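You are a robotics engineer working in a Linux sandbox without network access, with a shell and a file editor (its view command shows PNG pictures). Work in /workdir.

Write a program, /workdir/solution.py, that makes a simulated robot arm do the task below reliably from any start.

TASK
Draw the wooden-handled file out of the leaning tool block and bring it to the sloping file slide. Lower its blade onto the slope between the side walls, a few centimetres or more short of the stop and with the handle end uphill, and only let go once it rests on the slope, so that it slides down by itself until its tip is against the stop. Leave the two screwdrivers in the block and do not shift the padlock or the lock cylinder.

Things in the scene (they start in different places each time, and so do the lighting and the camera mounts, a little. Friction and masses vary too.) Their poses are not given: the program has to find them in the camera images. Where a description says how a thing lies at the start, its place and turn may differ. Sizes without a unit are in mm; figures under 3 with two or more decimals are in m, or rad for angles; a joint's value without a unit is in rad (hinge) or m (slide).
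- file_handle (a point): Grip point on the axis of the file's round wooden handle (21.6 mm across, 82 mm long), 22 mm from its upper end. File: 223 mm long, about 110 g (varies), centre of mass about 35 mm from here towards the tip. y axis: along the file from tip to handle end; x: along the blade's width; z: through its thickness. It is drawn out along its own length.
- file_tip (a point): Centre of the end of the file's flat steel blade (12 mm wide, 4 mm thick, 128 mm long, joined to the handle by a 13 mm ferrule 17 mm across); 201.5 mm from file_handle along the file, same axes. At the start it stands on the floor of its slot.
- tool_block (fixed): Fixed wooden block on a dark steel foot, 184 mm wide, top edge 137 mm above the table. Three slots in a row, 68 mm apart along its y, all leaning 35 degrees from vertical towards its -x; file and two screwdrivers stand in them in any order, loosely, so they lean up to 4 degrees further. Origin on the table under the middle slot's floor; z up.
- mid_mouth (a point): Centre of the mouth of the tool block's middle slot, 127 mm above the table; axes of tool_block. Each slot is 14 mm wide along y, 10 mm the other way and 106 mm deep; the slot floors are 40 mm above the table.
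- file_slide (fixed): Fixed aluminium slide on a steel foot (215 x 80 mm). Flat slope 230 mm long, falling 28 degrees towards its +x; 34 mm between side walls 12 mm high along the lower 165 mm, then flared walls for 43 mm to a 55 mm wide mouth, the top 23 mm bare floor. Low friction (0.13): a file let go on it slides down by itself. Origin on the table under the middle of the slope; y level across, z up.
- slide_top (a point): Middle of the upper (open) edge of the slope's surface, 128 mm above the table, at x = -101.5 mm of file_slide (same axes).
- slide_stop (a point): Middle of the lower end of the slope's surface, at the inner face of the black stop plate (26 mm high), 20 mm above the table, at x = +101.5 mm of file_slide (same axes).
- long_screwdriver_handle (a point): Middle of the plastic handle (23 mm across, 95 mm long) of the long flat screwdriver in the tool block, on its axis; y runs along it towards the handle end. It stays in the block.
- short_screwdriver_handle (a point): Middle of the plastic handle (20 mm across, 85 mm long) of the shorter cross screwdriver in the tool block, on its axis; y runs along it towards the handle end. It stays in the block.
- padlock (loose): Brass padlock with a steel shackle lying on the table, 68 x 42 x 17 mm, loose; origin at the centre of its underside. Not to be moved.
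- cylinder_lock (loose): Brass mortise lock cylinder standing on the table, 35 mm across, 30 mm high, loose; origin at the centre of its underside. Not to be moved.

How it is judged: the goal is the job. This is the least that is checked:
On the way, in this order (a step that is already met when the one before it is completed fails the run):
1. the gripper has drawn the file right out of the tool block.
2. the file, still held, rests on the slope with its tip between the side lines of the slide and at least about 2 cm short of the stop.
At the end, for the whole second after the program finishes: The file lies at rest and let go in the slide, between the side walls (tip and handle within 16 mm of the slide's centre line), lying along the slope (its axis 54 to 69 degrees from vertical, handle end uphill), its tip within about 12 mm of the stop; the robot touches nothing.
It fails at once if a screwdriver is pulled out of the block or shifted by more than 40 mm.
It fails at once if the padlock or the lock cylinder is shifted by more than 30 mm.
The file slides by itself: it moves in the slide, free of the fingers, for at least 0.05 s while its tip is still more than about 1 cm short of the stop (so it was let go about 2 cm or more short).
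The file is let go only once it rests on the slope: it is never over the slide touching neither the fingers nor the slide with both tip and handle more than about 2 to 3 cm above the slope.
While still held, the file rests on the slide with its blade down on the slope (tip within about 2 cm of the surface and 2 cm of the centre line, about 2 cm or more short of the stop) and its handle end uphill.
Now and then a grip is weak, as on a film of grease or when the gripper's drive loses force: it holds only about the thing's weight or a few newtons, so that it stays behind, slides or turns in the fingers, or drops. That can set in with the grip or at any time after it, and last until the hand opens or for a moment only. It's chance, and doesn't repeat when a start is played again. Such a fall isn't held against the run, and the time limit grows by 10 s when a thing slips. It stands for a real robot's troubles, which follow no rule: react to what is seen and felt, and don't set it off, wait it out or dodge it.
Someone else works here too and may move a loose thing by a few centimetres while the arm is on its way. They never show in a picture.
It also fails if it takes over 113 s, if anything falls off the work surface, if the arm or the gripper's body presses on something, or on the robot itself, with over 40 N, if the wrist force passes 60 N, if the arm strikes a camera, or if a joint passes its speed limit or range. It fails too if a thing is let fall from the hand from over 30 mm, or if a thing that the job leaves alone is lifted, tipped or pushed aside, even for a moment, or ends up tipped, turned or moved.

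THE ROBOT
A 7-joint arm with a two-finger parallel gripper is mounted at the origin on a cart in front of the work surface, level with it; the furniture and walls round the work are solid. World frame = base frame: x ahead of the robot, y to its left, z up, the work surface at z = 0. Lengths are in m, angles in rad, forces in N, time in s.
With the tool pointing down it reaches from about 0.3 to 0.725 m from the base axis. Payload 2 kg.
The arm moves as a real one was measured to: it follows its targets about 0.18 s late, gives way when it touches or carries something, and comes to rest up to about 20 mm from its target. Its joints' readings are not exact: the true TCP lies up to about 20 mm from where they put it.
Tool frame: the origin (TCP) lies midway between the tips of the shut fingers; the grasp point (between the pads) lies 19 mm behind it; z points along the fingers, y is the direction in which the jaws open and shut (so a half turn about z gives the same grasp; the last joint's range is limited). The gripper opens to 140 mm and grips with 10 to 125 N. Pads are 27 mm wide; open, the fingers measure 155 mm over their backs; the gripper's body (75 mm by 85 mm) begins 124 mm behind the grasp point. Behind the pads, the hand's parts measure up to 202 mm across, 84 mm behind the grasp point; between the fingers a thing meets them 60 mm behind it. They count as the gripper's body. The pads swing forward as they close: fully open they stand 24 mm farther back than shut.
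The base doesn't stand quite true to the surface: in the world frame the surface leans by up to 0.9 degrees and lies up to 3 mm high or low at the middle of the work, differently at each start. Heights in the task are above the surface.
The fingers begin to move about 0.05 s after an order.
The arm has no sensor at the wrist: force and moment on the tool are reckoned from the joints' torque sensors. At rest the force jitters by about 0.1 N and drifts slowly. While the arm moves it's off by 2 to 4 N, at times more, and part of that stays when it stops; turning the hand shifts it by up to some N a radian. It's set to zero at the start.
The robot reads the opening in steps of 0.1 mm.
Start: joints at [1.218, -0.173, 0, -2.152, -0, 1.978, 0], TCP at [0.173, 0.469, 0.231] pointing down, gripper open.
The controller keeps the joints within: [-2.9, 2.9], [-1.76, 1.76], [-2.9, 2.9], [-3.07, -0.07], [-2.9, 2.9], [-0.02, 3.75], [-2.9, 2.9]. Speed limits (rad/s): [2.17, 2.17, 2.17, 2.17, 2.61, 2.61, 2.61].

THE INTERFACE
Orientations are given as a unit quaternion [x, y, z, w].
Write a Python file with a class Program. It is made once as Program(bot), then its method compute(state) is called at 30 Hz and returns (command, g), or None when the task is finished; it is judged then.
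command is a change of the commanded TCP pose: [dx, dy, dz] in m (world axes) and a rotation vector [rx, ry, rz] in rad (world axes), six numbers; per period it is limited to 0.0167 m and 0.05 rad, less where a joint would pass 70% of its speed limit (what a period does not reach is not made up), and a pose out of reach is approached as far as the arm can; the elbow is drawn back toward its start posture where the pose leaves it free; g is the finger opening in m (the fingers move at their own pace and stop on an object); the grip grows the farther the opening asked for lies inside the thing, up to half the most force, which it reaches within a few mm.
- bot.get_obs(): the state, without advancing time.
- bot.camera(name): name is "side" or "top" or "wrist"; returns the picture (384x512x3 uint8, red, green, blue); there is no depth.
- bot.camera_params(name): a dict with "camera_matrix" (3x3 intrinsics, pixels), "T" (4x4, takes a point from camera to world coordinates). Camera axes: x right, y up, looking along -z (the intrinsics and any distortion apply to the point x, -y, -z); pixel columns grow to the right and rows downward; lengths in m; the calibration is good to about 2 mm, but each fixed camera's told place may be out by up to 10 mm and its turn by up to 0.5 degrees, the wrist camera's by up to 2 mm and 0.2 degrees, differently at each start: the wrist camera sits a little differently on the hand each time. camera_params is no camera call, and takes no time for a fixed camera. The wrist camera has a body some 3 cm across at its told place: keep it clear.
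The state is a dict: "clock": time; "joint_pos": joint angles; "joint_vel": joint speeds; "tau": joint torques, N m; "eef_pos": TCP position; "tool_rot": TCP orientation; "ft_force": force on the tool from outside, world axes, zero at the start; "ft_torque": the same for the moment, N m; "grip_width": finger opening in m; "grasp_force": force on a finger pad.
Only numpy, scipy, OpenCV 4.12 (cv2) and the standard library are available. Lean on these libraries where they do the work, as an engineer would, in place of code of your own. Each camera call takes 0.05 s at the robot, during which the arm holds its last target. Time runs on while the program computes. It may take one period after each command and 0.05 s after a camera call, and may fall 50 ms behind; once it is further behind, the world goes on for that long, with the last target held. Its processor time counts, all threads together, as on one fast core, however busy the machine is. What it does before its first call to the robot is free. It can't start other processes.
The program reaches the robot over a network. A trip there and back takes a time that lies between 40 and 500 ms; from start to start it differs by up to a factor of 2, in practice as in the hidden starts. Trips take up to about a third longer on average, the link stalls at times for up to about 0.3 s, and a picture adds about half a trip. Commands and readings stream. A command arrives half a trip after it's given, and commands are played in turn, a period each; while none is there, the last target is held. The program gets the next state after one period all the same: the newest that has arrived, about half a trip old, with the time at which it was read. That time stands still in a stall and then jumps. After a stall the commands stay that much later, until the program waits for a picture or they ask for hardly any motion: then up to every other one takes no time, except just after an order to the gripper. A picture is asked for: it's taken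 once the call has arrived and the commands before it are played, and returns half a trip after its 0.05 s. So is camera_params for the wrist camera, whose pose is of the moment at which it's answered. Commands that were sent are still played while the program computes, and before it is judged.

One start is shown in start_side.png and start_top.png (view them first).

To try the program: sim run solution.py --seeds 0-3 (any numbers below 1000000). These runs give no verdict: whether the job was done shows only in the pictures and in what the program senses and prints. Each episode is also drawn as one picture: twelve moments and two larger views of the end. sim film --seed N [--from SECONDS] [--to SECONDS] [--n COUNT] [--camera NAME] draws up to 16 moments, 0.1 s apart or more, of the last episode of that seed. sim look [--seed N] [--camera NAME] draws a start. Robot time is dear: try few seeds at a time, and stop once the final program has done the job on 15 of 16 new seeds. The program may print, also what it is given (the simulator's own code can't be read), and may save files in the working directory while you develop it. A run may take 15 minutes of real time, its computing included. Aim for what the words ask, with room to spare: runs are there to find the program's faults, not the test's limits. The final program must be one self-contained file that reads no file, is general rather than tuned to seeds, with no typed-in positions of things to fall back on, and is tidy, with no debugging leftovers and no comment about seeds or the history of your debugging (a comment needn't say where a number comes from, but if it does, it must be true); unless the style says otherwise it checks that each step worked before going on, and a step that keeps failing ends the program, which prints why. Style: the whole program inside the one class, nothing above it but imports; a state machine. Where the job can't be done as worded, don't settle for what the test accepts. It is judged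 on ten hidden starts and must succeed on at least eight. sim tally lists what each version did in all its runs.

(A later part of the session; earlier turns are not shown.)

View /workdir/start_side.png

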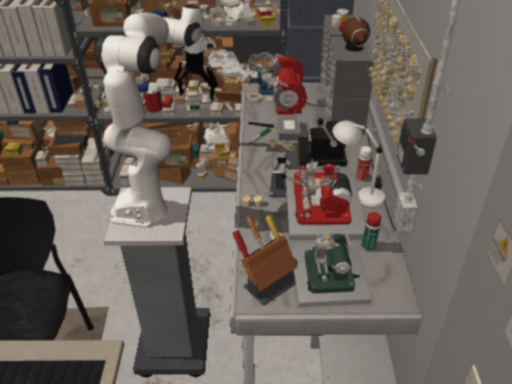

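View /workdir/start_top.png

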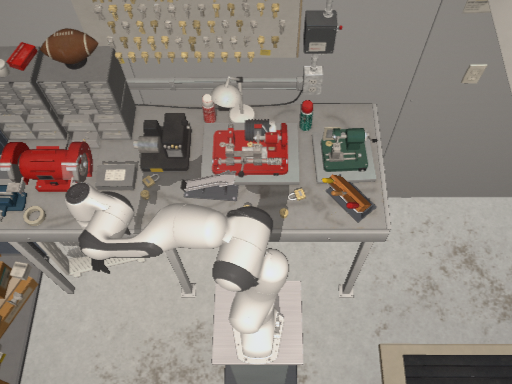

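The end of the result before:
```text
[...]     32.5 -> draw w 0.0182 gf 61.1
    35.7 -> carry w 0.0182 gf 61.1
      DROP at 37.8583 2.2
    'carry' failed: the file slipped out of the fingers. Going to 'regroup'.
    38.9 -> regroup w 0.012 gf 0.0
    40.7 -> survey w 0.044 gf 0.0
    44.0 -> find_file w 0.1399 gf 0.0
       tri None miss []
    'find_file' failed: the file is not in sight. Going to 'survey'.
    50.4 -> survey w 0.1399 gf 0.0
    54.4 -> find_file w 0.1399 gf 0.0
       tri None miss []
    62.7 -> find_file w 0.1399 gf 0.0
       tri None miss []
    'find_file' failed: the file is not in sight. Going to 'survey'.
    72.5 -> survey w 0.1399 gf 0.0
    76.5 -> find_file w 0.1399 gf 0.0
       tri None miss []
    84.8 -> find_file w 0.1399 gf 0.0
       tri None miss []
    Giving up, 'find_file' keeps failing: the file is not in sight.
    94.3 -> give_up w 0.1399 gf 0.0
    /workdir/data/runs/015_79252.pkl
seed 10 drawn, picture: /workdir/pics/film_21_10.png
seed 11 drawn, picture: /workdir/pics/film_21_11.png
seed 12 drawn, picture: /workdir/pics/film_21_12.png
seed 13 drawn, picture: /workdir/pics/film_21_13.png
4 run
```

```bash
cd /workdir; python3 -c "
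from dev.show import *
ims=[]
for n in (17,16,15):
  d,P=load(n);V=d['V'];i=[j for j,x in enumerate(V) if x[0]=='survey'][1]
  for s,t,v,k in V[i:i+4]:
    v=P.View(*v);im=v.image[...,::-1].copy()
    for b in P.wood_blobs(v,80): cv2.polylines(im,[cv2.convexHull(b.astype(np.int32))],True,(0,255,0),1)
    cv2.putText(im,f'{n} {s} {t:.1f}',(5,20),0,.6,(0,255,255),2);ims.append(im)
cv2.imwrite('m.png',np.vstack([np.hstack(ims[i:i+4]) for i in range(0,len(ims),4)]))
d,P=load(17)
for s,st,g,tr,o in d['L'][::8]:
  if s=='grasp' and st['clock']<34: print(round(st['clock'],1),((st['eef_pos']-g[:3])*1e3).round(1),(tr*1e3).round(),np.degrees(st['joint_pos']).round(1))
"
```

View /workdir/m.png

View /workdir/pics/film_21_12.png

```text
19.8 [-0.7 10.6  2.3] [0. 0. 0. 0. 0. 0.] [-39.8  59.9 -13.7  -6.1  11.6  56.1  -9.7]
20.0 [ -5.1 -42.1   2.3] [0. 0. 0. 0. 0. 0.] [-39.8  59.9 -13.7  -6.1  11.6  56.1  -9.7]
20.3 [ -11.8 -123.     2.3] [0. 0. 0. 0. 0. 0.] [-39.8  59.9 -13.7  -6.1  11.6  56.1  -9.7]
20.6 [ -13.2 -162.6    3.6] [0. 0. 0. 0. 0. 0.] [-39.5  59.9 -13.7  -5.9  11.9  55.7  -8.4]
20.8 [  11.6 -119.4   35.1] [0. 0. 0. 0. 0. 0.] [-36.2  59.9 -13.7  -4.4  13.8  53.9   1.9]
21.1 [ 45.9 -51.9  66.4] [0. 0. 0. 0. 0. 0.] [-30.6  59.  -13.4  -3.5  15.5  52.3  16.1]
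21.4 [ 57.4 -25.1  76.2] [0. 0. 0. 0. 0. 0.] [-28.2  58.3 -13.3  -3.5  15.8  51.8  21.7]
21.6 [ 55.5 -27.9  61.5] [0. 0. 0. 0. 0. 0.] [-28.6  59.6 -13.3  -3.5  15.9  51.8  21.8]
21.9 [ 54.6 -28.   46.2] [-10.   5.  -8.  -8. -14. -15.] [-28.6  61.  -13.3  -3.5  15.9  51.8  21.8]
22.2 [ 54.7 -28.   45.9] [-20.  13. -20. -21. -38. -39.] [-28.6  61.  -13.3  -3.5  15.9  51.8  21.8]
22.4 [ 54.8 -28.   45.9] [-20.  20. -20. -34. -50. -50.] [-28.6  61.  -13.3  -3.5  15.9  51.9  21.8]
22.7 [ 57.2 -28.5  46.1] [-20.  20. -20. -47. -50. -50.] [-28.7  61.  -13.3  -3.5  16.2  52.2  22.6]
23.0 [ 63.3 -28.7  46. ] [-20.  20. -20. -50. -50. -50.] [-28.8  61.1 -13.3  -3.5  16.8  53.1  24.1]
23.2 [ 66.9 -26.5  46.1] [-20.  20. -20. -50. -50. -50.] [-28.3  61.1 -13.7  -3.5  17.   53.4  25. ]
23.5 [ 68.3 -26.4  46. ] [-20.  20. -20. -50. -50. -50.] [-28.   61.1 -14.2  -3.5  17.   53.6  25.2]
23.8 [ 68.3 -26.6  46. ] [-20.  20. -20. -50. -50. -50.] [-27.9  61.1 -14.3  -3.5  17.   53.7  25.2]
24.0 [ 67.6 -28.   46. ] [-20.  20. -20. -50. -50. -50.] [-27.9  61.1 -14.6  -3.5  17.   53.7  25.2]
24.3 [ 67.5 -28.7  46.4] [-20.  20. -20. -50. -50. -50.] [-27.6  61.1 -18.9  -3.5  20.8  53.7  25.2]
24.6 [ 67.6 -29.   46.7] [-20.  20. -20. -50. -50. -50.] [-27.5  61.1 -21.7  -3.5  23.4  53.7  25.2]
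24.8 [ 69.6 -28.   48.3] [-20.  20. -20. -50. -50. -50.] [-27.   61.2 -35.5  -3.5  37.1  53.7  25.2]
25.1 [ 70.3 -29.5  48.5] [-20.  20. -20. -50. -50. -50.] [-26.7  61.4 -47.1  -3.5  48.2  53.7  25.2]
25.4 [-1.9  0.2  0.7] [0. 0. 0. 0. 0. 0.] [-26.5  61.5 -49.1  -3.5  50.   53.7  25.2]
26.4 [ 3.6 -1.1  2.4] [0. 0. 0. 0. 0. 0.] [-26.1  61.9 -62.4  -3.5  63.   53.7  25.2]
26.7 [ 9.8 -3.7  6.8] [0. 0. 0. 0. 0. 0.] [-26.1  61.9 -62.4  -3.5  63.   53.7  25.2]
27.0 [16.9 -4.8 11.6] [0. 0. 0. 0. 0. 0.] [-26.6  61.9 -62.4  -3.5  64.3  53.7  25.2]
27.3 [22.3 -9.1 16. ] [0. 0. 0. 0. 0. 0.] [-27.   61.9 -62.4  -3.5  64.7  53.7  25.2]
27.5 [ 28.6 -11.3  19.4] [0. 0. 0. 0. 0. 0.] [-27.   62.  -62.4  -3.5  64.7  53.7  25.2]
27.8 [ 34.7 -13.7  22.4] [0. 0. 0. 0. 0. 0.] [-27.   62.1 -62.4  -3.5  64.8  53.7  25.2]
28.0 [ 40.9 -16.1  25.8] [0. 0. 0. 0. 0. 0.] [-27.   62.2 -62.4  -3.5  64.8  53.7  25.2]
28.3 [ 46.9 -18.8  29. ] [0. 0. 0. 0. 0. 0.] [-27.   62.4 -62.5  -3.5  64.9  53.7  25.2]
28.6 [ 52.7 -21.9  32.2] [0. 0. 0. 0. 0. 0.] [-27.   62.5 -62.8  -3.5  65.   53.7  25.2]
28.9 [ 58.6 -25.   35.4] [0. 0. 0. 0. 0. 0.] [-27.   62.6 -63.   -3.5  65.1  53.7  25.2]
29.1 [ 64.3 -28.1  38.5] [0. 0. 0. 0. 0. 0.] [-27.   62.7 -63.2  -3.5  65.3  53.7  25.2]
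29.4 [ 70.2 -31.2  41.7] [0. 0. 0. 0. 0. 0.] [-27.   62.8 -63.4  -3.5  65.4  53.7  25.2]
29.7 [ 73.2 -33.1  42.8] [0. 0. 0. 0. 0. 0.] [-27.   63.  -63.7  -3.5  65.5  53.7  25.2]
29.9 [ 72.8 -33.8  41.5] [0. 0. 0. 0. 0. 0.] [-27.   63.1 -63.9  -3.5  65.6  53.7  25.1]
30.2 [ 72.4 -34.5  40.2] [-7.  4. -4. -4. -8.  1.] [-27.   63.2 -64.1  -3.5  65.7  53.7  24.9]
30.5 [ 72.4 -34.5  39.5] [-20.  13. -15. -14. -29.   5.] [-27.   63.3 -64.5  -3.5  66.1  53.7  24.8]
30.7 [ 72.7 -34.8  39.5] [-20.  20. -20. -26. -50.   8.] [-27.   63.4 -67.2  -3.5  68.9  53.7  24.8]
31.0 [ 72.4 -36.   39.8] [-20.  20. -20. -36. -50.  11.] [-27.   63.4 -68.9  -3.5  70.4  53.7  24.6]
31.2 [ 73.5 -33.7  38.3] [-20.  20. -20. -48. -50.  13.] [-26.9  63.5 -69.2  -3.5  70.9  53.7  24.5]
31.5 [ 75.8 -29.   37.1] [-20.  20. -20. -50. -50.  13.] [-26.3  63.6 -69.4  -3.5  71.   53.7  24.5]
31.8 [ 76.4 -28.8  37.1] [-20.  20. -20. -50. -50.  11.] [-26.1  63.6 -69.8  -3.5  71.   53.7  24.5]
32.1 [ 78.9 -28.9  37.4] [-20.  20. -20. -50. -50.  10.] [-25.8  63.7 -71.   -3.5  71.9  54.1  24.5]
32.3 [ 78.7 -31.3  38.8] [-20.  20. -20. -50. -50.   9.] [-25.6  63.7 -75.9  -3.5  76.1  54.1  24.5]
32.6 [ 78.7 -31.2  38.8] [-20.  20. -20. -50. -50.   8.] [-25.6  63.7 -75.9  -3.5  76.2  54.1  24.5]
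32.9 [ 78.7 -31.2  38.8] [-20.  20. -20. -50. -50.   7.] [-25.6  63.7 -75.9  -3.5  76.2  54.1  24.5]
```

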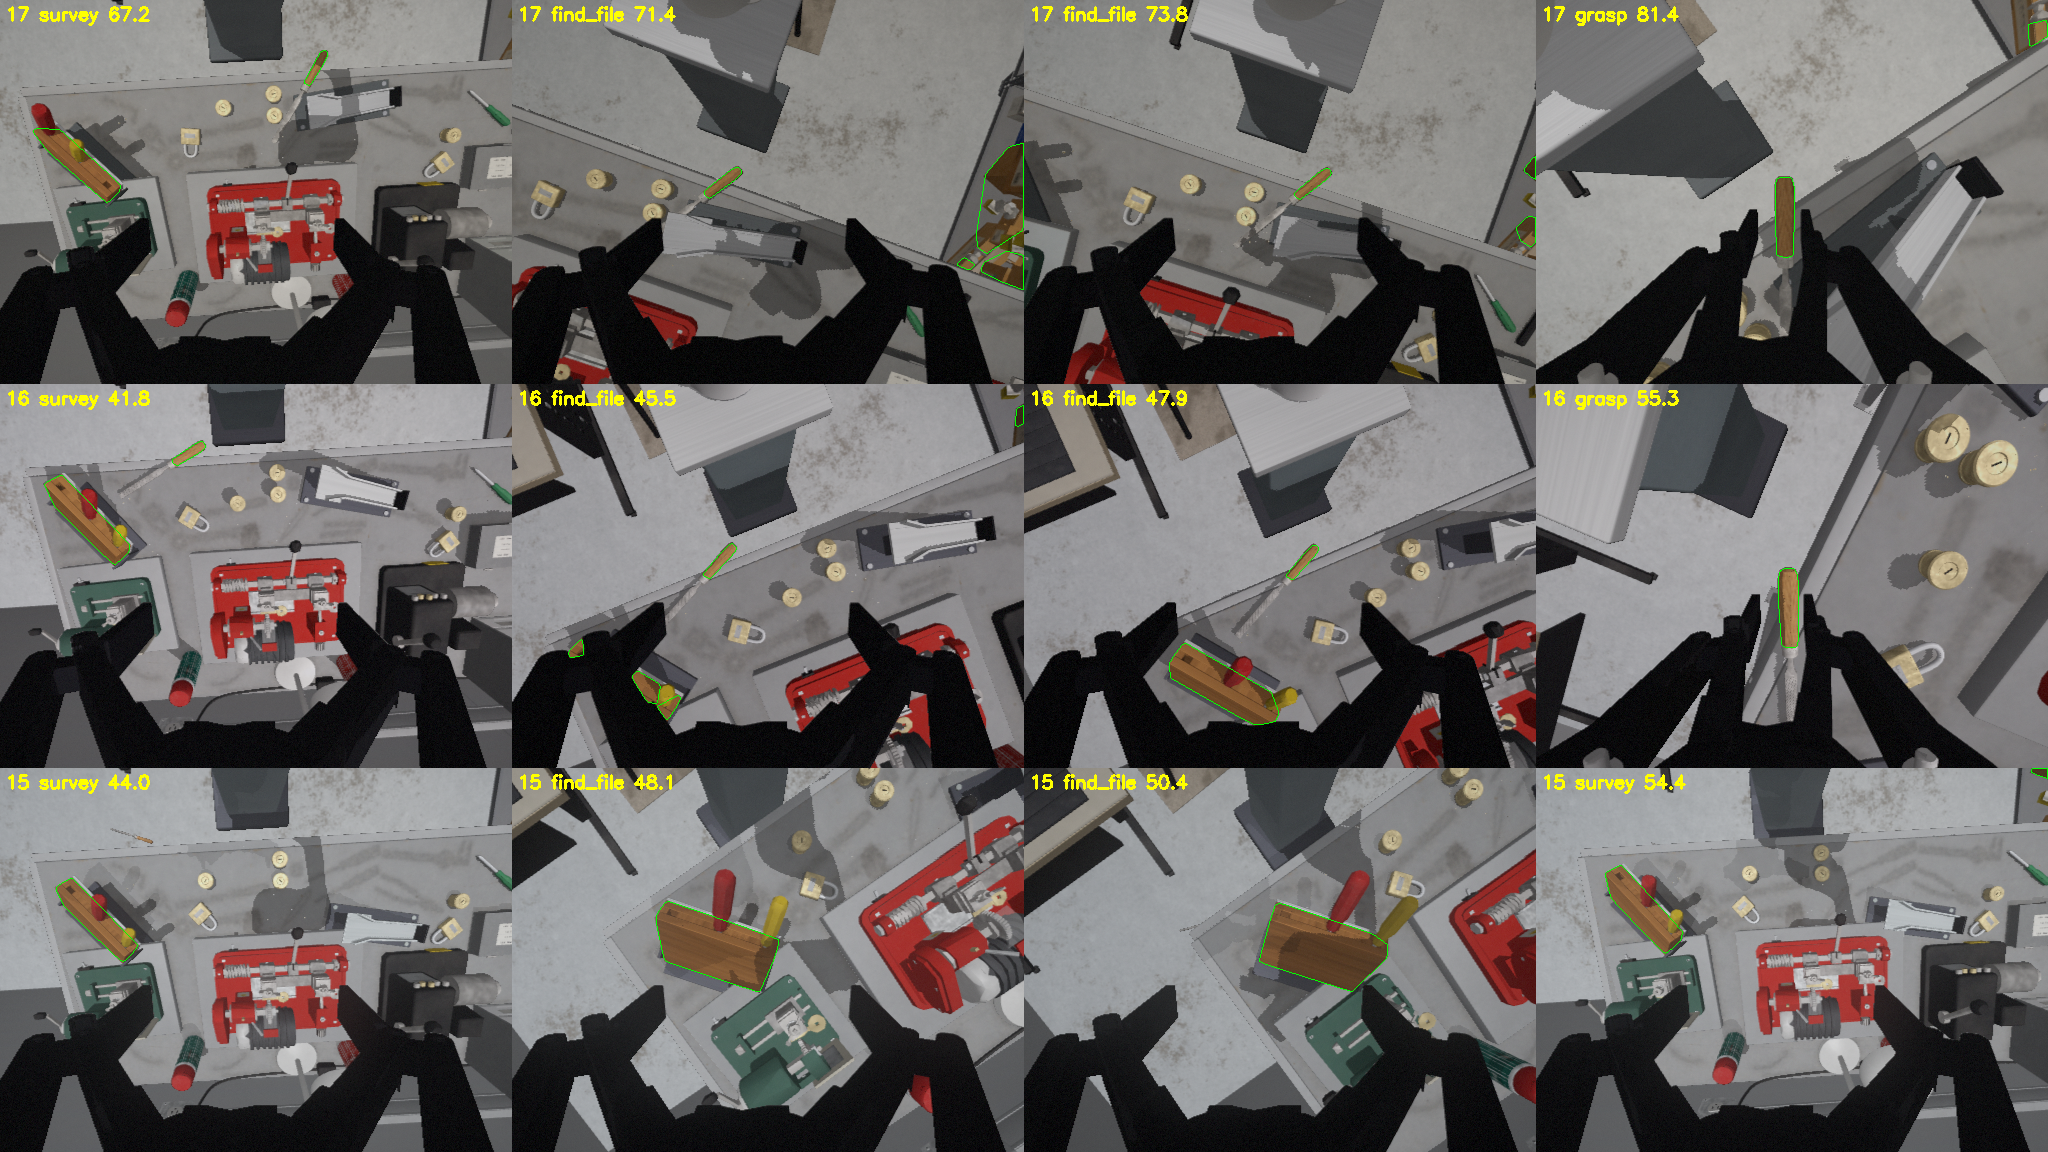

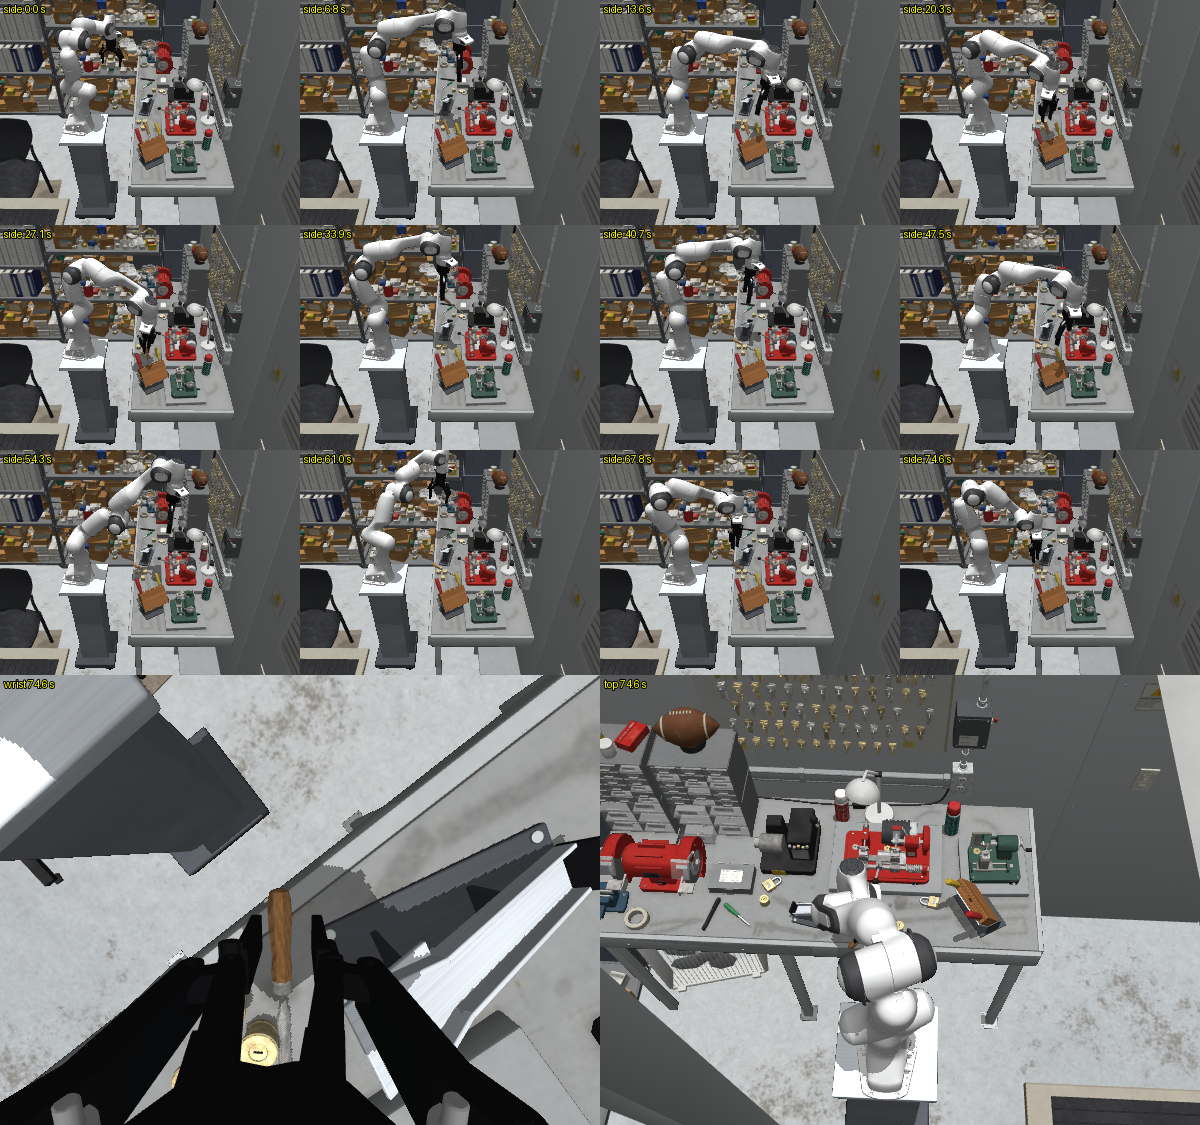

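```bash
cd /workdir; python3 -m dev.tr 7 8; python3 -c "
from dev.show import *
for n in (16,17):
  d,P=load(n);s,t,v,k=[x for x in d['V'] if x[0]=='grasp'][-1];v=P.View(*v);f=k['file'];b=P.blob_at(v,*P.file_frame(f),10)
  for tilt in (f[4],np.pi/2):
    print(n,f,k['slide'][1],P.fit_handle([P.Sighting(v,b)],P.file_frame,f,lambda q:[(q[4]-tilt)/.03]))
  for s,st,g,tr,o in d['L'][::9]:
    if s in('grasp','draw') and g[2]<.06: print(s,round(st['clock'],1),(g[:3]*1e3).round(),((st['eef_pos'])*1e3).round(1),st['ft_force'].round(1),st['grip_width'],round(st['grasp_force']))
for n in (15,16):
  d,P=load(n)
  for s,st,g,tr,o in d['L'][::8]:
    if s in('grasp','draw') and 20<st['clock']<36: print(s,round(st['clock'],1),((st['eef_pos']-g[:3])*1e3).round(1),(tr*1e3).round(),st['ft_force'].round(1))
"
```

```text
7 2/39 4/24 6/19 7/19 8/17 5/18 3/18 2/18 3/18 4/16 4/15 4/15 3/15 2/16 0/17 -0/17 -1/15 -2/12 -4/10 -4/8 -4/3 -3/-1 -3/-5 -5/-6
8 3/59 6/29 8/24 8/23 9/21 4/20 1/20 1/20 1/20 2/18 2/16 2/16 1/16 1/15 1/11 1/8 1/5 -1/3 -4/1 -6/-2 -6/-4 -7/-6 -8/-7
16 [ 0.333  -0.1409 -0.0124 -1.1496  1.6244] [0.4493 0.2027 0.0058] (array([ 0.3375, -0.1354, -0.0007, -1.1296,  1.6226]), np.float64(0.33465096733848837))
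16 [ 0.333  -0.1409 -0.0124 -1.1496  1.6244] [0.4493 0.2027 0.0058] (array([ 0.337 , -0.1342,  0.0039, -1.1308,  1.5704]), np.float64(0.33023115325448343))
grasp 52.4 [ 332. -138.   52.] [ 331.9 -130.2  108.7] [1.2 2.1 0.5] 0.036018 0
grasp 52.7 [ 332. -138.   46.] [ 331.5 -131.2   89. ] [-0.7  1.6  0.1] 0.036018 0
grasp 53.0 [ 332. -138.   46.] [ 331.1 -132.    68.2] [-0.   1.5  0.7] 0.036018 0
grasp 53.3 [ 332. -138.   46.] [ 330.2 -132.2   50.9] [-0.1  0.3  1.2] 0.036018 0
grasp 53.6 [ 332. -138.   46.] [ 329.6 -132.6   48.5] [-1.4  0.9  1.9] 0.036018 0
grasp 53.9 [ 332. -138.   46.] [ 329.6 -134.    48.7] [-2.   1.9  1.4] 0.036018 0
grasp 54.2 [ 332. -138.   46.] [ 330.6 -135.9   49.2] [-1.2  1.8  0.7] 0.036018 0
grasp 55.4 [ 332. -138.   45.] [ 331.4 -137.8   49.4] [-1.   2.2  0.6] 0.036018 0
grasp 55.6 [ 335. -135.   40.] [ 331.4 -137.8   49.4] [-0.9  2.2  0.6] 0.036018 0
grasp 56.0 [ 336. -134.   38.] [ 331.3 -137.8   49.3] [-0.9  1.9  0.7] 0.036018 0
grasp 56.3 [ 336. -134.   38.] [ 332.6 -137.7   46.3] [-0.3  1.4  0.3] 0.036018 0
grasp 56.6 [ 336. -134.   38.] [ 335.6 -132.9   41.1] [-0.5  1.3 -0. ] 0.036018 0
grasp 56.9 [ 336. -134.   37.] [ 335.5 -132.9   40.5] [-0.7  0.9  1.4] 0.036018 0
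grasp 57.1 [ 336. -135.   29.] [ 336.1 -133.4   40.7] [-0.9  0.9  1.6] 0.036018 0
grasp 57.5 [ 336. -136.   19.] [ 335.7 -133.7   40.2] [-1.3  1.8  1.6] 0.036018 0
grasp 57.8 [ 336. -137.    8.] [ 336.3 -133.4   36.1] [-1.3  2.5  0.5] 0.036018 0
grasp 58.1 [ 337. -138.   -2.] [ 336.9 -132.4   25.2] [0.1 3.3 0.8] 0.036018 0
grasp 58.4 [ 337. -138.  -13.] [ 337.3 -133.4   14.1] [1.4 2.5 1.4] 0.036018 0
grasp 58.7 [ 337. -139.  -17.] [ 337.2 -135.     3.2] [0.6 1.1 2. ] 0.036018 0
grasp 59.0 [ 337. -139.  -17.] [ 337.4 -135.5    1.6] [-5.8 10.1 20.8] 0.036018 10
grasp 59.3 [ 337. -139.  -17.] [ 337.7 -135.5    1.6] [-9.4 12.8 29.6] 0.036018 14
grasp 59.6 [ 337. -139.  -17.] [ 337.8 -135.5    1.6] [-9.7 12.5 29.5] 0.036018 14
grasp 59.9 [ 337. -139.  -17.] [ 337.8 -135.6    1.7] [-10.2  13.4  29.5] 0.036018 14
grasp 60.2 [ 337. -139.  -17.] [ 338.  -135.6    1.6] [-12.7  14.9  36.1] 0.036018 18
grasp 60.5 [ 337. -139.  -17.] [ 338.1 -135.6    1.4] [-16.2  18.6  45.1] 0.036018 22
grasp 60.8 [ 337. -139.  -17.] [ 338.1 -135.5    1.4] [-17.4  19.   48.6] 0.036018 24
grasp 61.1 [ 337. -139.  -17.] [ 338.  -135.5    1.3] [-16.2  19.6  49. ] 0.036018 24
grasp 61.4 [ 337. -139.  -17.] [ 337.9 -135.5    1.2] [-17.   20.2  49.6] 0.036018 24
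grasp 61.7 [ 337. -139.  -17.] [ 338.4 -135.1    1.3] [-5.7 28.8 40.9] 0.032015999999999996 20
grasp 62.0 [ 337. -139.  -17.] [ 344.2 -132.8    2. ] [-15.1  22.8  49.4] 0.017939999999999998 85
draw 62.3 [ 337. -139.  -17.] [ 344.2 -132.9    2. ] [-15.2  22.8  49.5] 0.017939999999999998 85
draw 62.6 [ 337. -139.   -6.] [ 344.2 -132.8    2. ] [-15.2  22.8  49.1] 0.017939999999999998 84
draw 62.9 [ 337. -139.   12.] [ 344.2 -132.8    2. ] [-14.8  22.7  48.5] 0.017939999999999998 84
draw 63.2 [ 337. -139.   30.] [ 344.1 -132.9    2. ] [-12.6  22.   42.8] 0.017939999999999998 81
draw 63.5 [ 337. -139.   41.] [ 343.6 -134.4    2.4] [-1.  11.6  9.9] 0.017802 63
draw 63.8 [ 337. -139.   28.] [ 334.4 -151.4    3.5] [0.  2.1 1.8] 0.017664 61
draw 64.1 [ 337. -139.    9.] [ 327.9 -154.4    8.6] [-0.9  0.1 -1.1] 0.017664 61
draw 64.4 [ 337. -139.   -9.] [ 330.4 -155.7   12.9] [-0.6  0.4 -0.4] 0.017664 61
draw 64.7 [ 337. -139.  -17.] [ 326.1 -154.1    2.1] [-2.3  2.3  3.6] 0.017664 61
draw 65.0 [ 337. -139.  -17.] [ 321.2 -158.3  -10.7] [-7.4  1.8 10. ] 0.017664 63
draw 65.3 [ 337. -139.  -17.] [ 319.8 -159.6  -24.6] [-6.1  1.8 10.9] 0.017664 63
17 [ 0.3397  0.1403  0.0039 -0.5849  1.381 ] [0.4358 0.1929 0.0109] (array([ 0.3348,  0.1457,  0.0166, -0.5881,  1.3858]), np.float64(0.42455878648980605))
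17 [ 0.3397  0.1403  0.0039 -0.5849  1.381 ] [0.4358 0.1929 0.0109] (array([ 0.3345,  0.1456,  0.0061, -0.5847,  1.567 ]), np.float64(0.38314204563580667))
grasp 81.8 [341. 140.  59.] [349.3 132.5  64.1] [1.3 1.5 0.4] 0.036018 0
grasp 82.2 [335. 145.  58.] [349.1 133.1  64.1] [0.9 1.4 0.2] 0.036018 0
grasp 82.5 [334. 146.  57.] [350.9 139.3  58.1] [0.2 1.  1.2] 0.036018 0
grasp 82.7 [334. 146.  57.] [342.9 148.4  53.8] [1.2 1.6 0.6] 0.036018 0
grasp 83.0 [334. 146.  57.] [335.3 150.3  55.5] [ 0.5  1.8 -0.2] 0.036018 0
grasp 83.3 [334. 146.  57.] [335.3 149.5  56.5] [1.6 1.3 0.1] 0.036018 0
grasp 83.6 [334. 146.  57.] [333.2 147.9  55. ] [-0.   1.1 -0.2] 0.036018 0
grasp 83.9 [334. 146.  57.] [331.9 145.6  54.6] [ 0.2  1.1 -0.4] 0.036018 0
grasp 84.2 [334. 146.  57.] [332.  143.9  55.1] [-0.2  1.7 -0.8] 0.036018 0
grasp 84.5 [334. 146.  57.] [332.3 143.   55.9] [ 0.3  2.1 -0.1] 0.036018 0
grasp 84.8 [334. 146.  57.] [333.  143.3  57. ] [0.4 1.5 0.1] 0.036018 0
grasp 85.1 [334. 146.  50.] [334.  144.5  58.9] [ 0.6  0.6 -0.4] 0.036018 0
grasp 85.5 [334. 146.  39.] [333.5 146.5  59.4] [ 0.1  1.2 -0.3] 0.036018 0
grasp 85.7 [335. 145.  29.] [334.7 147.2  59.6] [-0.2  1.2 -0.4] 0.036018 0
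grasp 86.0 [335. 145.  18.] [335.  144.7  52.9] [0.8 1.  0.1] 0.036018 0
grasp 86.3 [335. 145.   8.] [335.2 144.   40.9] [1.3 1.2 1.5] 0.036018 0
grasp 86.7 [335. 145.   2.] [335.2 143.8  29.4] [1.1 2.4 1.2] 0.036018 0
grasp 86.9 [335. 145.   2.] [335.  144.   18.3] [0.5 2.1 1.5] 0.036018 0
grasp 87.2 [335. 145.   2.] [334.4 144.3   7.1] [-2.  -0.6 16.2] 0.036018 8
grasp 87.5 [335. 145.   2.] [334.7 144.6   7.3] [-3.8 -4.1 12.2] 0.036018 5
grasp 87.8 [335. 145.   2.] [334.7 144.7   7.3] [-3.4 -4.5 11.4] 0.036018 5
grasp 88.1 [335. 145.   2.] [334.7 144.6   7.3] [-3.5 -3.8 11.2] 0.036018 4
grasp 88.5 [335. 145.   2.] [334.8 144.5   7.3] [-3.5 -3.1 10.9] 0.036018 4
grasp 88.8 [335. 145.   2.] [334.8 144.5   7.3] [-3.7 -3.3 12.1] 0.036018 5
grasp 89.0 [335. 145.   2.] [334.7 144.5   7.3] [-3.8 -3.4 13.2] 0.036018 5
grasp 89.3 [335. 145.   2.] [334.7 144.5   7.2] [-3.9 -3.3 14.4] 0.036018 6
grasp 89.6 [335. 145.   2.] [334.7 144.5   7.2] [-4.2 -3.4 15.5] 0.036018 7
grasp 89.9 [335. 145.   2.] [338.3 148.1   7.9] [-8.6 -3.8 22. ] 0.017939999999999998 73
grasp 90.2 [335. 145.   2.] [341.8 149.4   7.7] [-1.5 -0.3 10.3] 0.020838 16
grasp 20.1 [  86.2 -110.1   -3.3] [0. 0. 0. 0. 0. 0.] [ 4.7  1.  -0.1]
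grasp 20.3 [  80.6 -100.5   16.3] [0. 0. 0. 0. 0. 0.] [ 6.1  1.8 -1.5]
grasp 20.6 [ 56.1 -65.2  64.2] [0. 0. 0. 0. 0. 0.] [5.8 1.2 0.9]
grasp 20.9 [  8.5 -14.8  47.6] [0. 0. 0. 0. 0. 0.] [3.6 3.1 1.3]
grasp 21.1 [ 2.2 -9.6  9.9] [0. 0. 0. 0. 0. 0.] [4.2 2.3 0.9]
grasp 21.4 [ 0.6 -6.9 -2.4] [-0.  1.  0.  0. -2. -3.] [4.7 2.4 2.3]
grasp 21.5 [ 1.1 -6.8 -2.4] [-0.  3.  1.  1. -6. -8.] [5.  2.1 2.4]
grasp 21.9 [ 1.2 -6.8 -2.4] [ -1.   5.   2.   1.  -9. -13.] [4.9 2.1 2.3]
grasp 22.2 [ 1.6 -6.4 -2.3] [ -1.   7.   2.   1. -13. -18.] [5.4 1.8 2.5]
grasp 22.4 [ 3.5 -4.3 -1.6] [ -2.   9.   3.   2. -16. -22.] [5.6 2.  3. ]
grasp 22.7 [ 3.9 -2.  -0.5] [ -2.   9.   3.   2. -17. -23.] [5.2 1.5 1.5]
grasp 23.0 [ 3.4 -0.2  0.2] [ -2.   9.   3.   2. -17. -23.] [5.6 2.  1.5]
grasp 23.2 [2.8 1.7 0.9] [ -2.   9.   3.   2. -17. -23.] [5.1 1.8 0.5]
grasp 24.6 [0.5 2.  1.7] [ -2.   9.   3.   2. -17. -23.] [4.3 1.4 1.1]
grasp 24.8 [0.4 2.2 6.9] [ -2.   9.   3.   2. -17. -23.] [4.2 1.4 1. ]
grasp 25.1 [0.3 2.3 9.9] [ -2.   9.   3.   2. -17. -23.] [4.2 1.4 0.9]
grasp 25.4 [-0.4  1.7  9.6] [ -2.   9.   3.   2. -17. -23.] [4.1 1.7 1.5]
grasp 25.6 [-3.   3.7  5.8] [ -2.   9.   3.   1. -16. -21.] [5.4 1.2 2.2]
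grasp 25.9 [-3.4  4.2  3.3] [ -1.   7.   2.   2. -14. -17.] [5.3 1.5 2.4]
grasp 26.2 [-3.4  4.3  3.2] [  0.   6.   1.   4. -12. -12.] [5.1 1.7 2.2]
grasp 26.4 [-2.5  5.4  3. ] [ 1.  5.  0.  5. -9. -8.] [4.3 1.9 2.2]
grasp 26.7 [-2.3  6.1  1.4] [ 2.  3. -0.  6. -7. -5.] [4.  1.8 2.3]
grasp 26.9 [-2.5  6.4 -0.6] [ 2.  1. -0.  7. -7. -2.] [4.  2.5 2.2]
grasp 27.2 [-3.8  5.3 -2.6] [ 3. -1.  0.  6. -6.  1.] [4.6 2.7 2.2]
grasp 27.5 [-3.6  3.  -3.4] [ 5. -2.  1.  5. -6.  3.] [4.7 3.1 2.1]
grasp 27.8 [-2.   1.1 -3.5] [ 5. -2.  2.  4. -6.  5.] [4.8 3.3 3. ]
grasp 28.0 [-0.2 -0.8 -3.1] [ 6. -2.  3.  4. -5.  6.] [4.3 2.7 2.5]
grasp 28.3 [ 2.7 -1.  -2.3] [ 5. -2.  4.  3. -4.  6.] [3.4 1.6 2.4]
grasp 28.6 [ 5.4 -0.4 -0.9] [ 4. -2.  4.  3. -2.  4.] [2.4 1.8 1.9]
grasp 28.8 [ 7.1 -2.1  6.9] [ 2. -2.  5.  4.  1.  2.] [3.3 1.2 1.6]
grasp 29.1 [ 9.  -4.6 17.5] [ 0. -1.  4.  5.  4. -0.] [4.5 0.7 1.1]
grasp 29.4 [ 7.9 -7.9 26.4] [-2. -0.  4.  7.  7. -2.] [4.6 0.9 0.1]
grasp 29.6 [  6.8 -10.1  32.3] [-3.  1.  4.  7. 10. -2.] [ 6.   0.5 -0.9]
grasp 29.9 [ 4.1 -8.5 32.3] [-3.  2.  3.  6. 10. -1.] [5.6 0.8 0.5]
grasp 30.1 [ 3.5 -7.1 31.2] [-4.  3.  2.  3.  8. -1.] [4.5 1.  0.2]
grasp 30.4 [ 2.8 -3.8 21.5] [-4.  3.  2. -1.  5. -1.] [4.4 1.  1.6]
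grasp 30.7 [ 1.8 -2.  10.9] [-4.  3.  2. -5.  3. -2.] [3.7 0.5 1. ]
grasp 31.0 [ 1.2 -0.2  1.9] [-4.  3.  2. -8. -0. -3.] [5.  1.4 0.9]
grasp 31.2 [ 1.5 -0.3 -0.4] [ -5.   3.   2. -11.  -3.  -4.] [5.2 0.8 1.3]
grasp 31.5 [ 1.8 -0.7 -0.6] [ -5.   3.   2. -11.  -3.  -4.] [4.8 0.7 1.4]
grasp 31.8 [ 1.4 -0.7 -0.4] [ -5.   3.   2. -11.  -3.  -4.] [5.7 0.2 1.3]
grasp 32.0 [ 1.1 -0.6  0.2] [ -5.   3.   2. -11.  -3.  -4.] [ 6.4 -0.2  0.4]
grasp 32.3 [ 1.1 -0.6  0. ] [ -5.   3.   2. -11.  -3.  -4.] [ 6.6 -0.2  1.9]
draw 32.6 [ 1.7 -1.6 -1.6] [ -5.   4.   2. -11.  -3.  -5.] [ 6.6 -0.   1.9]
draw 32.8 [  5.9  -8.1 -12.2] [ -5.   4.   2. -11.  -2.  -6.] [ 6.7 -0.1  1.9]
draw 33.1 [ 11.  -16.1 -25.2] [ -5.   4.   2. -11.  -2.  -7.] [ 6.6 -0.1  2. ]
draw 33.4 [ 15.7 -23.6 -37.8] [ -6.   4.   2. -11.  -2.  -8.] [ 7.6 -1.9  0.1]
draw 33.6 [ 17.5 -26.6 -43.8] [ -6.   4.   2. -11.  -1. -10.] [ 5.5 -0.8 -2.6]
draw 33.9 [ 15.7 -24.9 -41.8] [ -6.   4.   3. -10.   0. -12.] [5.7 1.8 0.3]
draw 34.2 [ 14.4 -24.3 -41.3] [ -6.   4.   3.  -9.   1. -14.] [ 3.3  2.8 -0.9]
draw 34.4 [ 14.  -24.2 -41.4] [ -5.   4.   3.  -9.   1. -16.] [ 3.3  2.3 -0.7]
draw 34.7 [ 13.7 -24.2 -41.5] [ -4.   4.   3.  -9.   1. -17.] [ 4.2  1.7 -1.5]
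draw 34.9 [ 13.1 -23.4 -40.2] [ -4.   4.   4.  -9.  -1. -17.] [ 5.1  1.8 -1.6]
draw 35.2 [  8.3 -16.5 -29.1] [ -3.   4.   4.  -8.  -2. -17.] [ 5.3  1.3 -2.3]
draw 35.5 [  2.7  -8.5 -16.4] [ -2.   4.   5.  -7.  -4. -16.] [ 5.4  1.8 -0.9]
grasp 20.0 [  87.3 -107.3   -2.7] [0. 0. 0. 0. 0. 0.] [-0.3  1.4  0.8]
grasp 20.3 [  85.6 -102.9   15. ] [0. 0. 0. 0. 0. 0.] [ 1.1  1.5 -0.6]
grasp 20.6 [ 53.2 -63.9  52. ] [0. 0. 0. 0. 0. 0.] [2.5 0.1 3.4]
grasp 20.8 [ 10.5 -13.8  52.1] [0. 0. 0. 0. 0. 0.] [-1.4  2.3  3.2]
grasp 21.1 [ 3.9 -5.7 17.7] [0. 0. 0. 0. 0. 0.] [-1.6  3.5  1.6]
grasp 21.4 [ 1.9 -2.  -1. ] [-0.  0.  0. -1. -1. -2.] [0.5 0.3 1.3]
grasp 21.6 [ 2.4 -2.1 -1. ] [-1.  1.  0. -3. -2. -7.] [0.1 0.4 1.6]
grasp 21.9 [ 2.4 -2.2 -1. ] [-1.  1.  1. -4. -2. -9.] [0.  0.7 1.5]
grasp 22.2 [ 2.6 -2.3 -1. ] [-1.  1.  1. -4. -2. -9.] [0.2 0.5 1.5]
grasp 23.3 [ 2.4 -3.  -0.6] [-1.  1.  1. -4. -2. -9.] [0.9 0.6 1.3]
grasp 23.5 [ 2.3 -2.8  4.7] [-1.  1.  1. -4. -2. -9.] [0.9 0.7 1.3]
grasp 23.8 [ 2.2 -2.7  7.8] [-1.  1.  1. -4. -2. -9.] [0.8 0.7 1.3]
grasp 24.0 [ 1.8 -3.1  7.7] [-1.  1.  1. -4. -2. -9.] [0.8 0.7 1.4]
grasp 24.3 [-1.2 -2.7  4.5] [-1.  2.  0. -4. -3. -9.] [-0.2  1.3  1.8]
grasp 24.6 [-2.  -1.9  1.2] [-1.  2.  0. -3. -4. -9.] [-0.5  0.9  1.8]
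grasp 24.9 [-2.  -1.9  1. ] [-0.  3. -0. -2. -5. -8.] [-1.   0.5  1.9]
grasp 25.1 [-0.8 -0.2  3.5] [ 0.  3. -0. -1. -7. -8.] [ 0.  -0.4  0.6]
grasp 25.4 [ 1.2 -0.1 12.4] [  1.   3.  -0.   0.  -9. -10.] [-0.5 -1.8  0.5]
grasp 25.7 [ 2.7 -1.6 21.7] [  0.   2.  -0.   1. -10. -12.] [-0.1 -1.5  1.3]
grasp 25.9 [ 4.3 -3.5 27.4] [  0.   2.  -0.   2. -11. -14.] [ 1.2 -0.6  2.8]
grasp 26.2 [ 2.7 -5.7 27.9] [ -0.   2.  -0.   4. -11. -14.] [-1.9  0.2  2.6]
grasp 26.5 [ 2.  -6.2 27.2] [ -0.   3.  -0.   5. -10. -12.] [-0.9  0.5  0.7]
grasp 26.7 [ 1.  -5.6 23.3] [  0.   4.  -0.   6. -10. -10.] [-0.4  0.6  0.7]
grasp 27.0 [ 0.8 -2.6 14.3] [ 0.  4. -0.  7. -9. -7.] [0.3 0.7 1. ]
grasp 27.3 [0.9 1.1 3.9] [ 0.  4. -0.  7. -9. -6.] [0.9 0.5 2.2]
grasp 27.5 [ 0.3  2.3 -0.3] [ 0.  3. -0.  6. -9. -6.] [1.  0.7 1.3]
grasp 27.8 [ 0.6  2.7 -0.3] [  0.   3.  -0.   5. -10.  -6.] [ 0.8 -0.   0.9]
grasp 28.1 [ 0.2  1.7 -0.3] [  0.   3.  -0.   5. -10.  -6.] [0.4 0.6 1.5]
grasp 28.3 [-0.  -1.4 -0.1] [  0.   3.  -0.   5. -10.  -6.] [-0.3  1.1  2.3]
grasp 28.6 [ 0.4 -1.3  0.1] [  0.   3.  -0.   5. -10.  -6.] [-1.3  2.   3.5]
grasp 28.8 [ 0.4 -1.3  0.1] [  0.   3.  -0.   5. -10.  -6.] [-1.2  1.9  3.5]
draw 29.1 [ 2.8 -5.  -5.6] [ 0.  3. -0.  5. -9. -4.] [-1.2  1.9  3.5]
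draw 29.4 [  8.1 -13.1 -18.3] [-0.  4. -0.  5. -9. -3.] [-1.3  1.9  3.5]
draw 29.7 [ 13.8 -21.  -31. ] [-0.  4. -0.  5. -8. -1.] [-1.9  0.1  3.2]
draw 29.9 [ 19.6 -28.1 -42.9] [-1.  5.  0.  6. -7. -0.] [-1.3 -0.5  0.3]
draw 30.2 [ 19.9 -29.5 -44.9] [-1.  5.  1.  5. -7. -0.] [-2.5 -0.6 -0.8]
draw 30.5 [ 18.  -28.2 -42.8] [-2.  6.  2.  4. -7. -2.] [-0.1 -1.   1. ]
draw 30.7 [ 17.3 -28.5 -43.1] [-2.  6.  2.  2. -7. -5.] [-0.2  0.2 -1.6]
draw 31.0 [ 15.8 -27.1 -40.9] [-2.  7.  2.  1. -8. -8.] [-0.4 -1.3 -0. ]
draw 31.3 [ 14.9 -26.2 -40. ] [ -1.   7.   2.  -1.  -8. -11.] [-1.7 -0.6 -1. ]
draw 31.5 [ 12.  -21.9 -33.7] [ -1.   7.   2.  -2. -10. -13.] [ 0.1  0.7 -0.6]
draw 31.8 [  7.5 -13.6 -21.7] [ -0.   7.   2.  -2. -11. -16.] [1.3 0.7 0.3]
draw 32.1 [ 3.4 -3.4 -8.5] [  0.   7.   3.  -3. -12. -18.] [ 0.9  0.6 -0.3]
```

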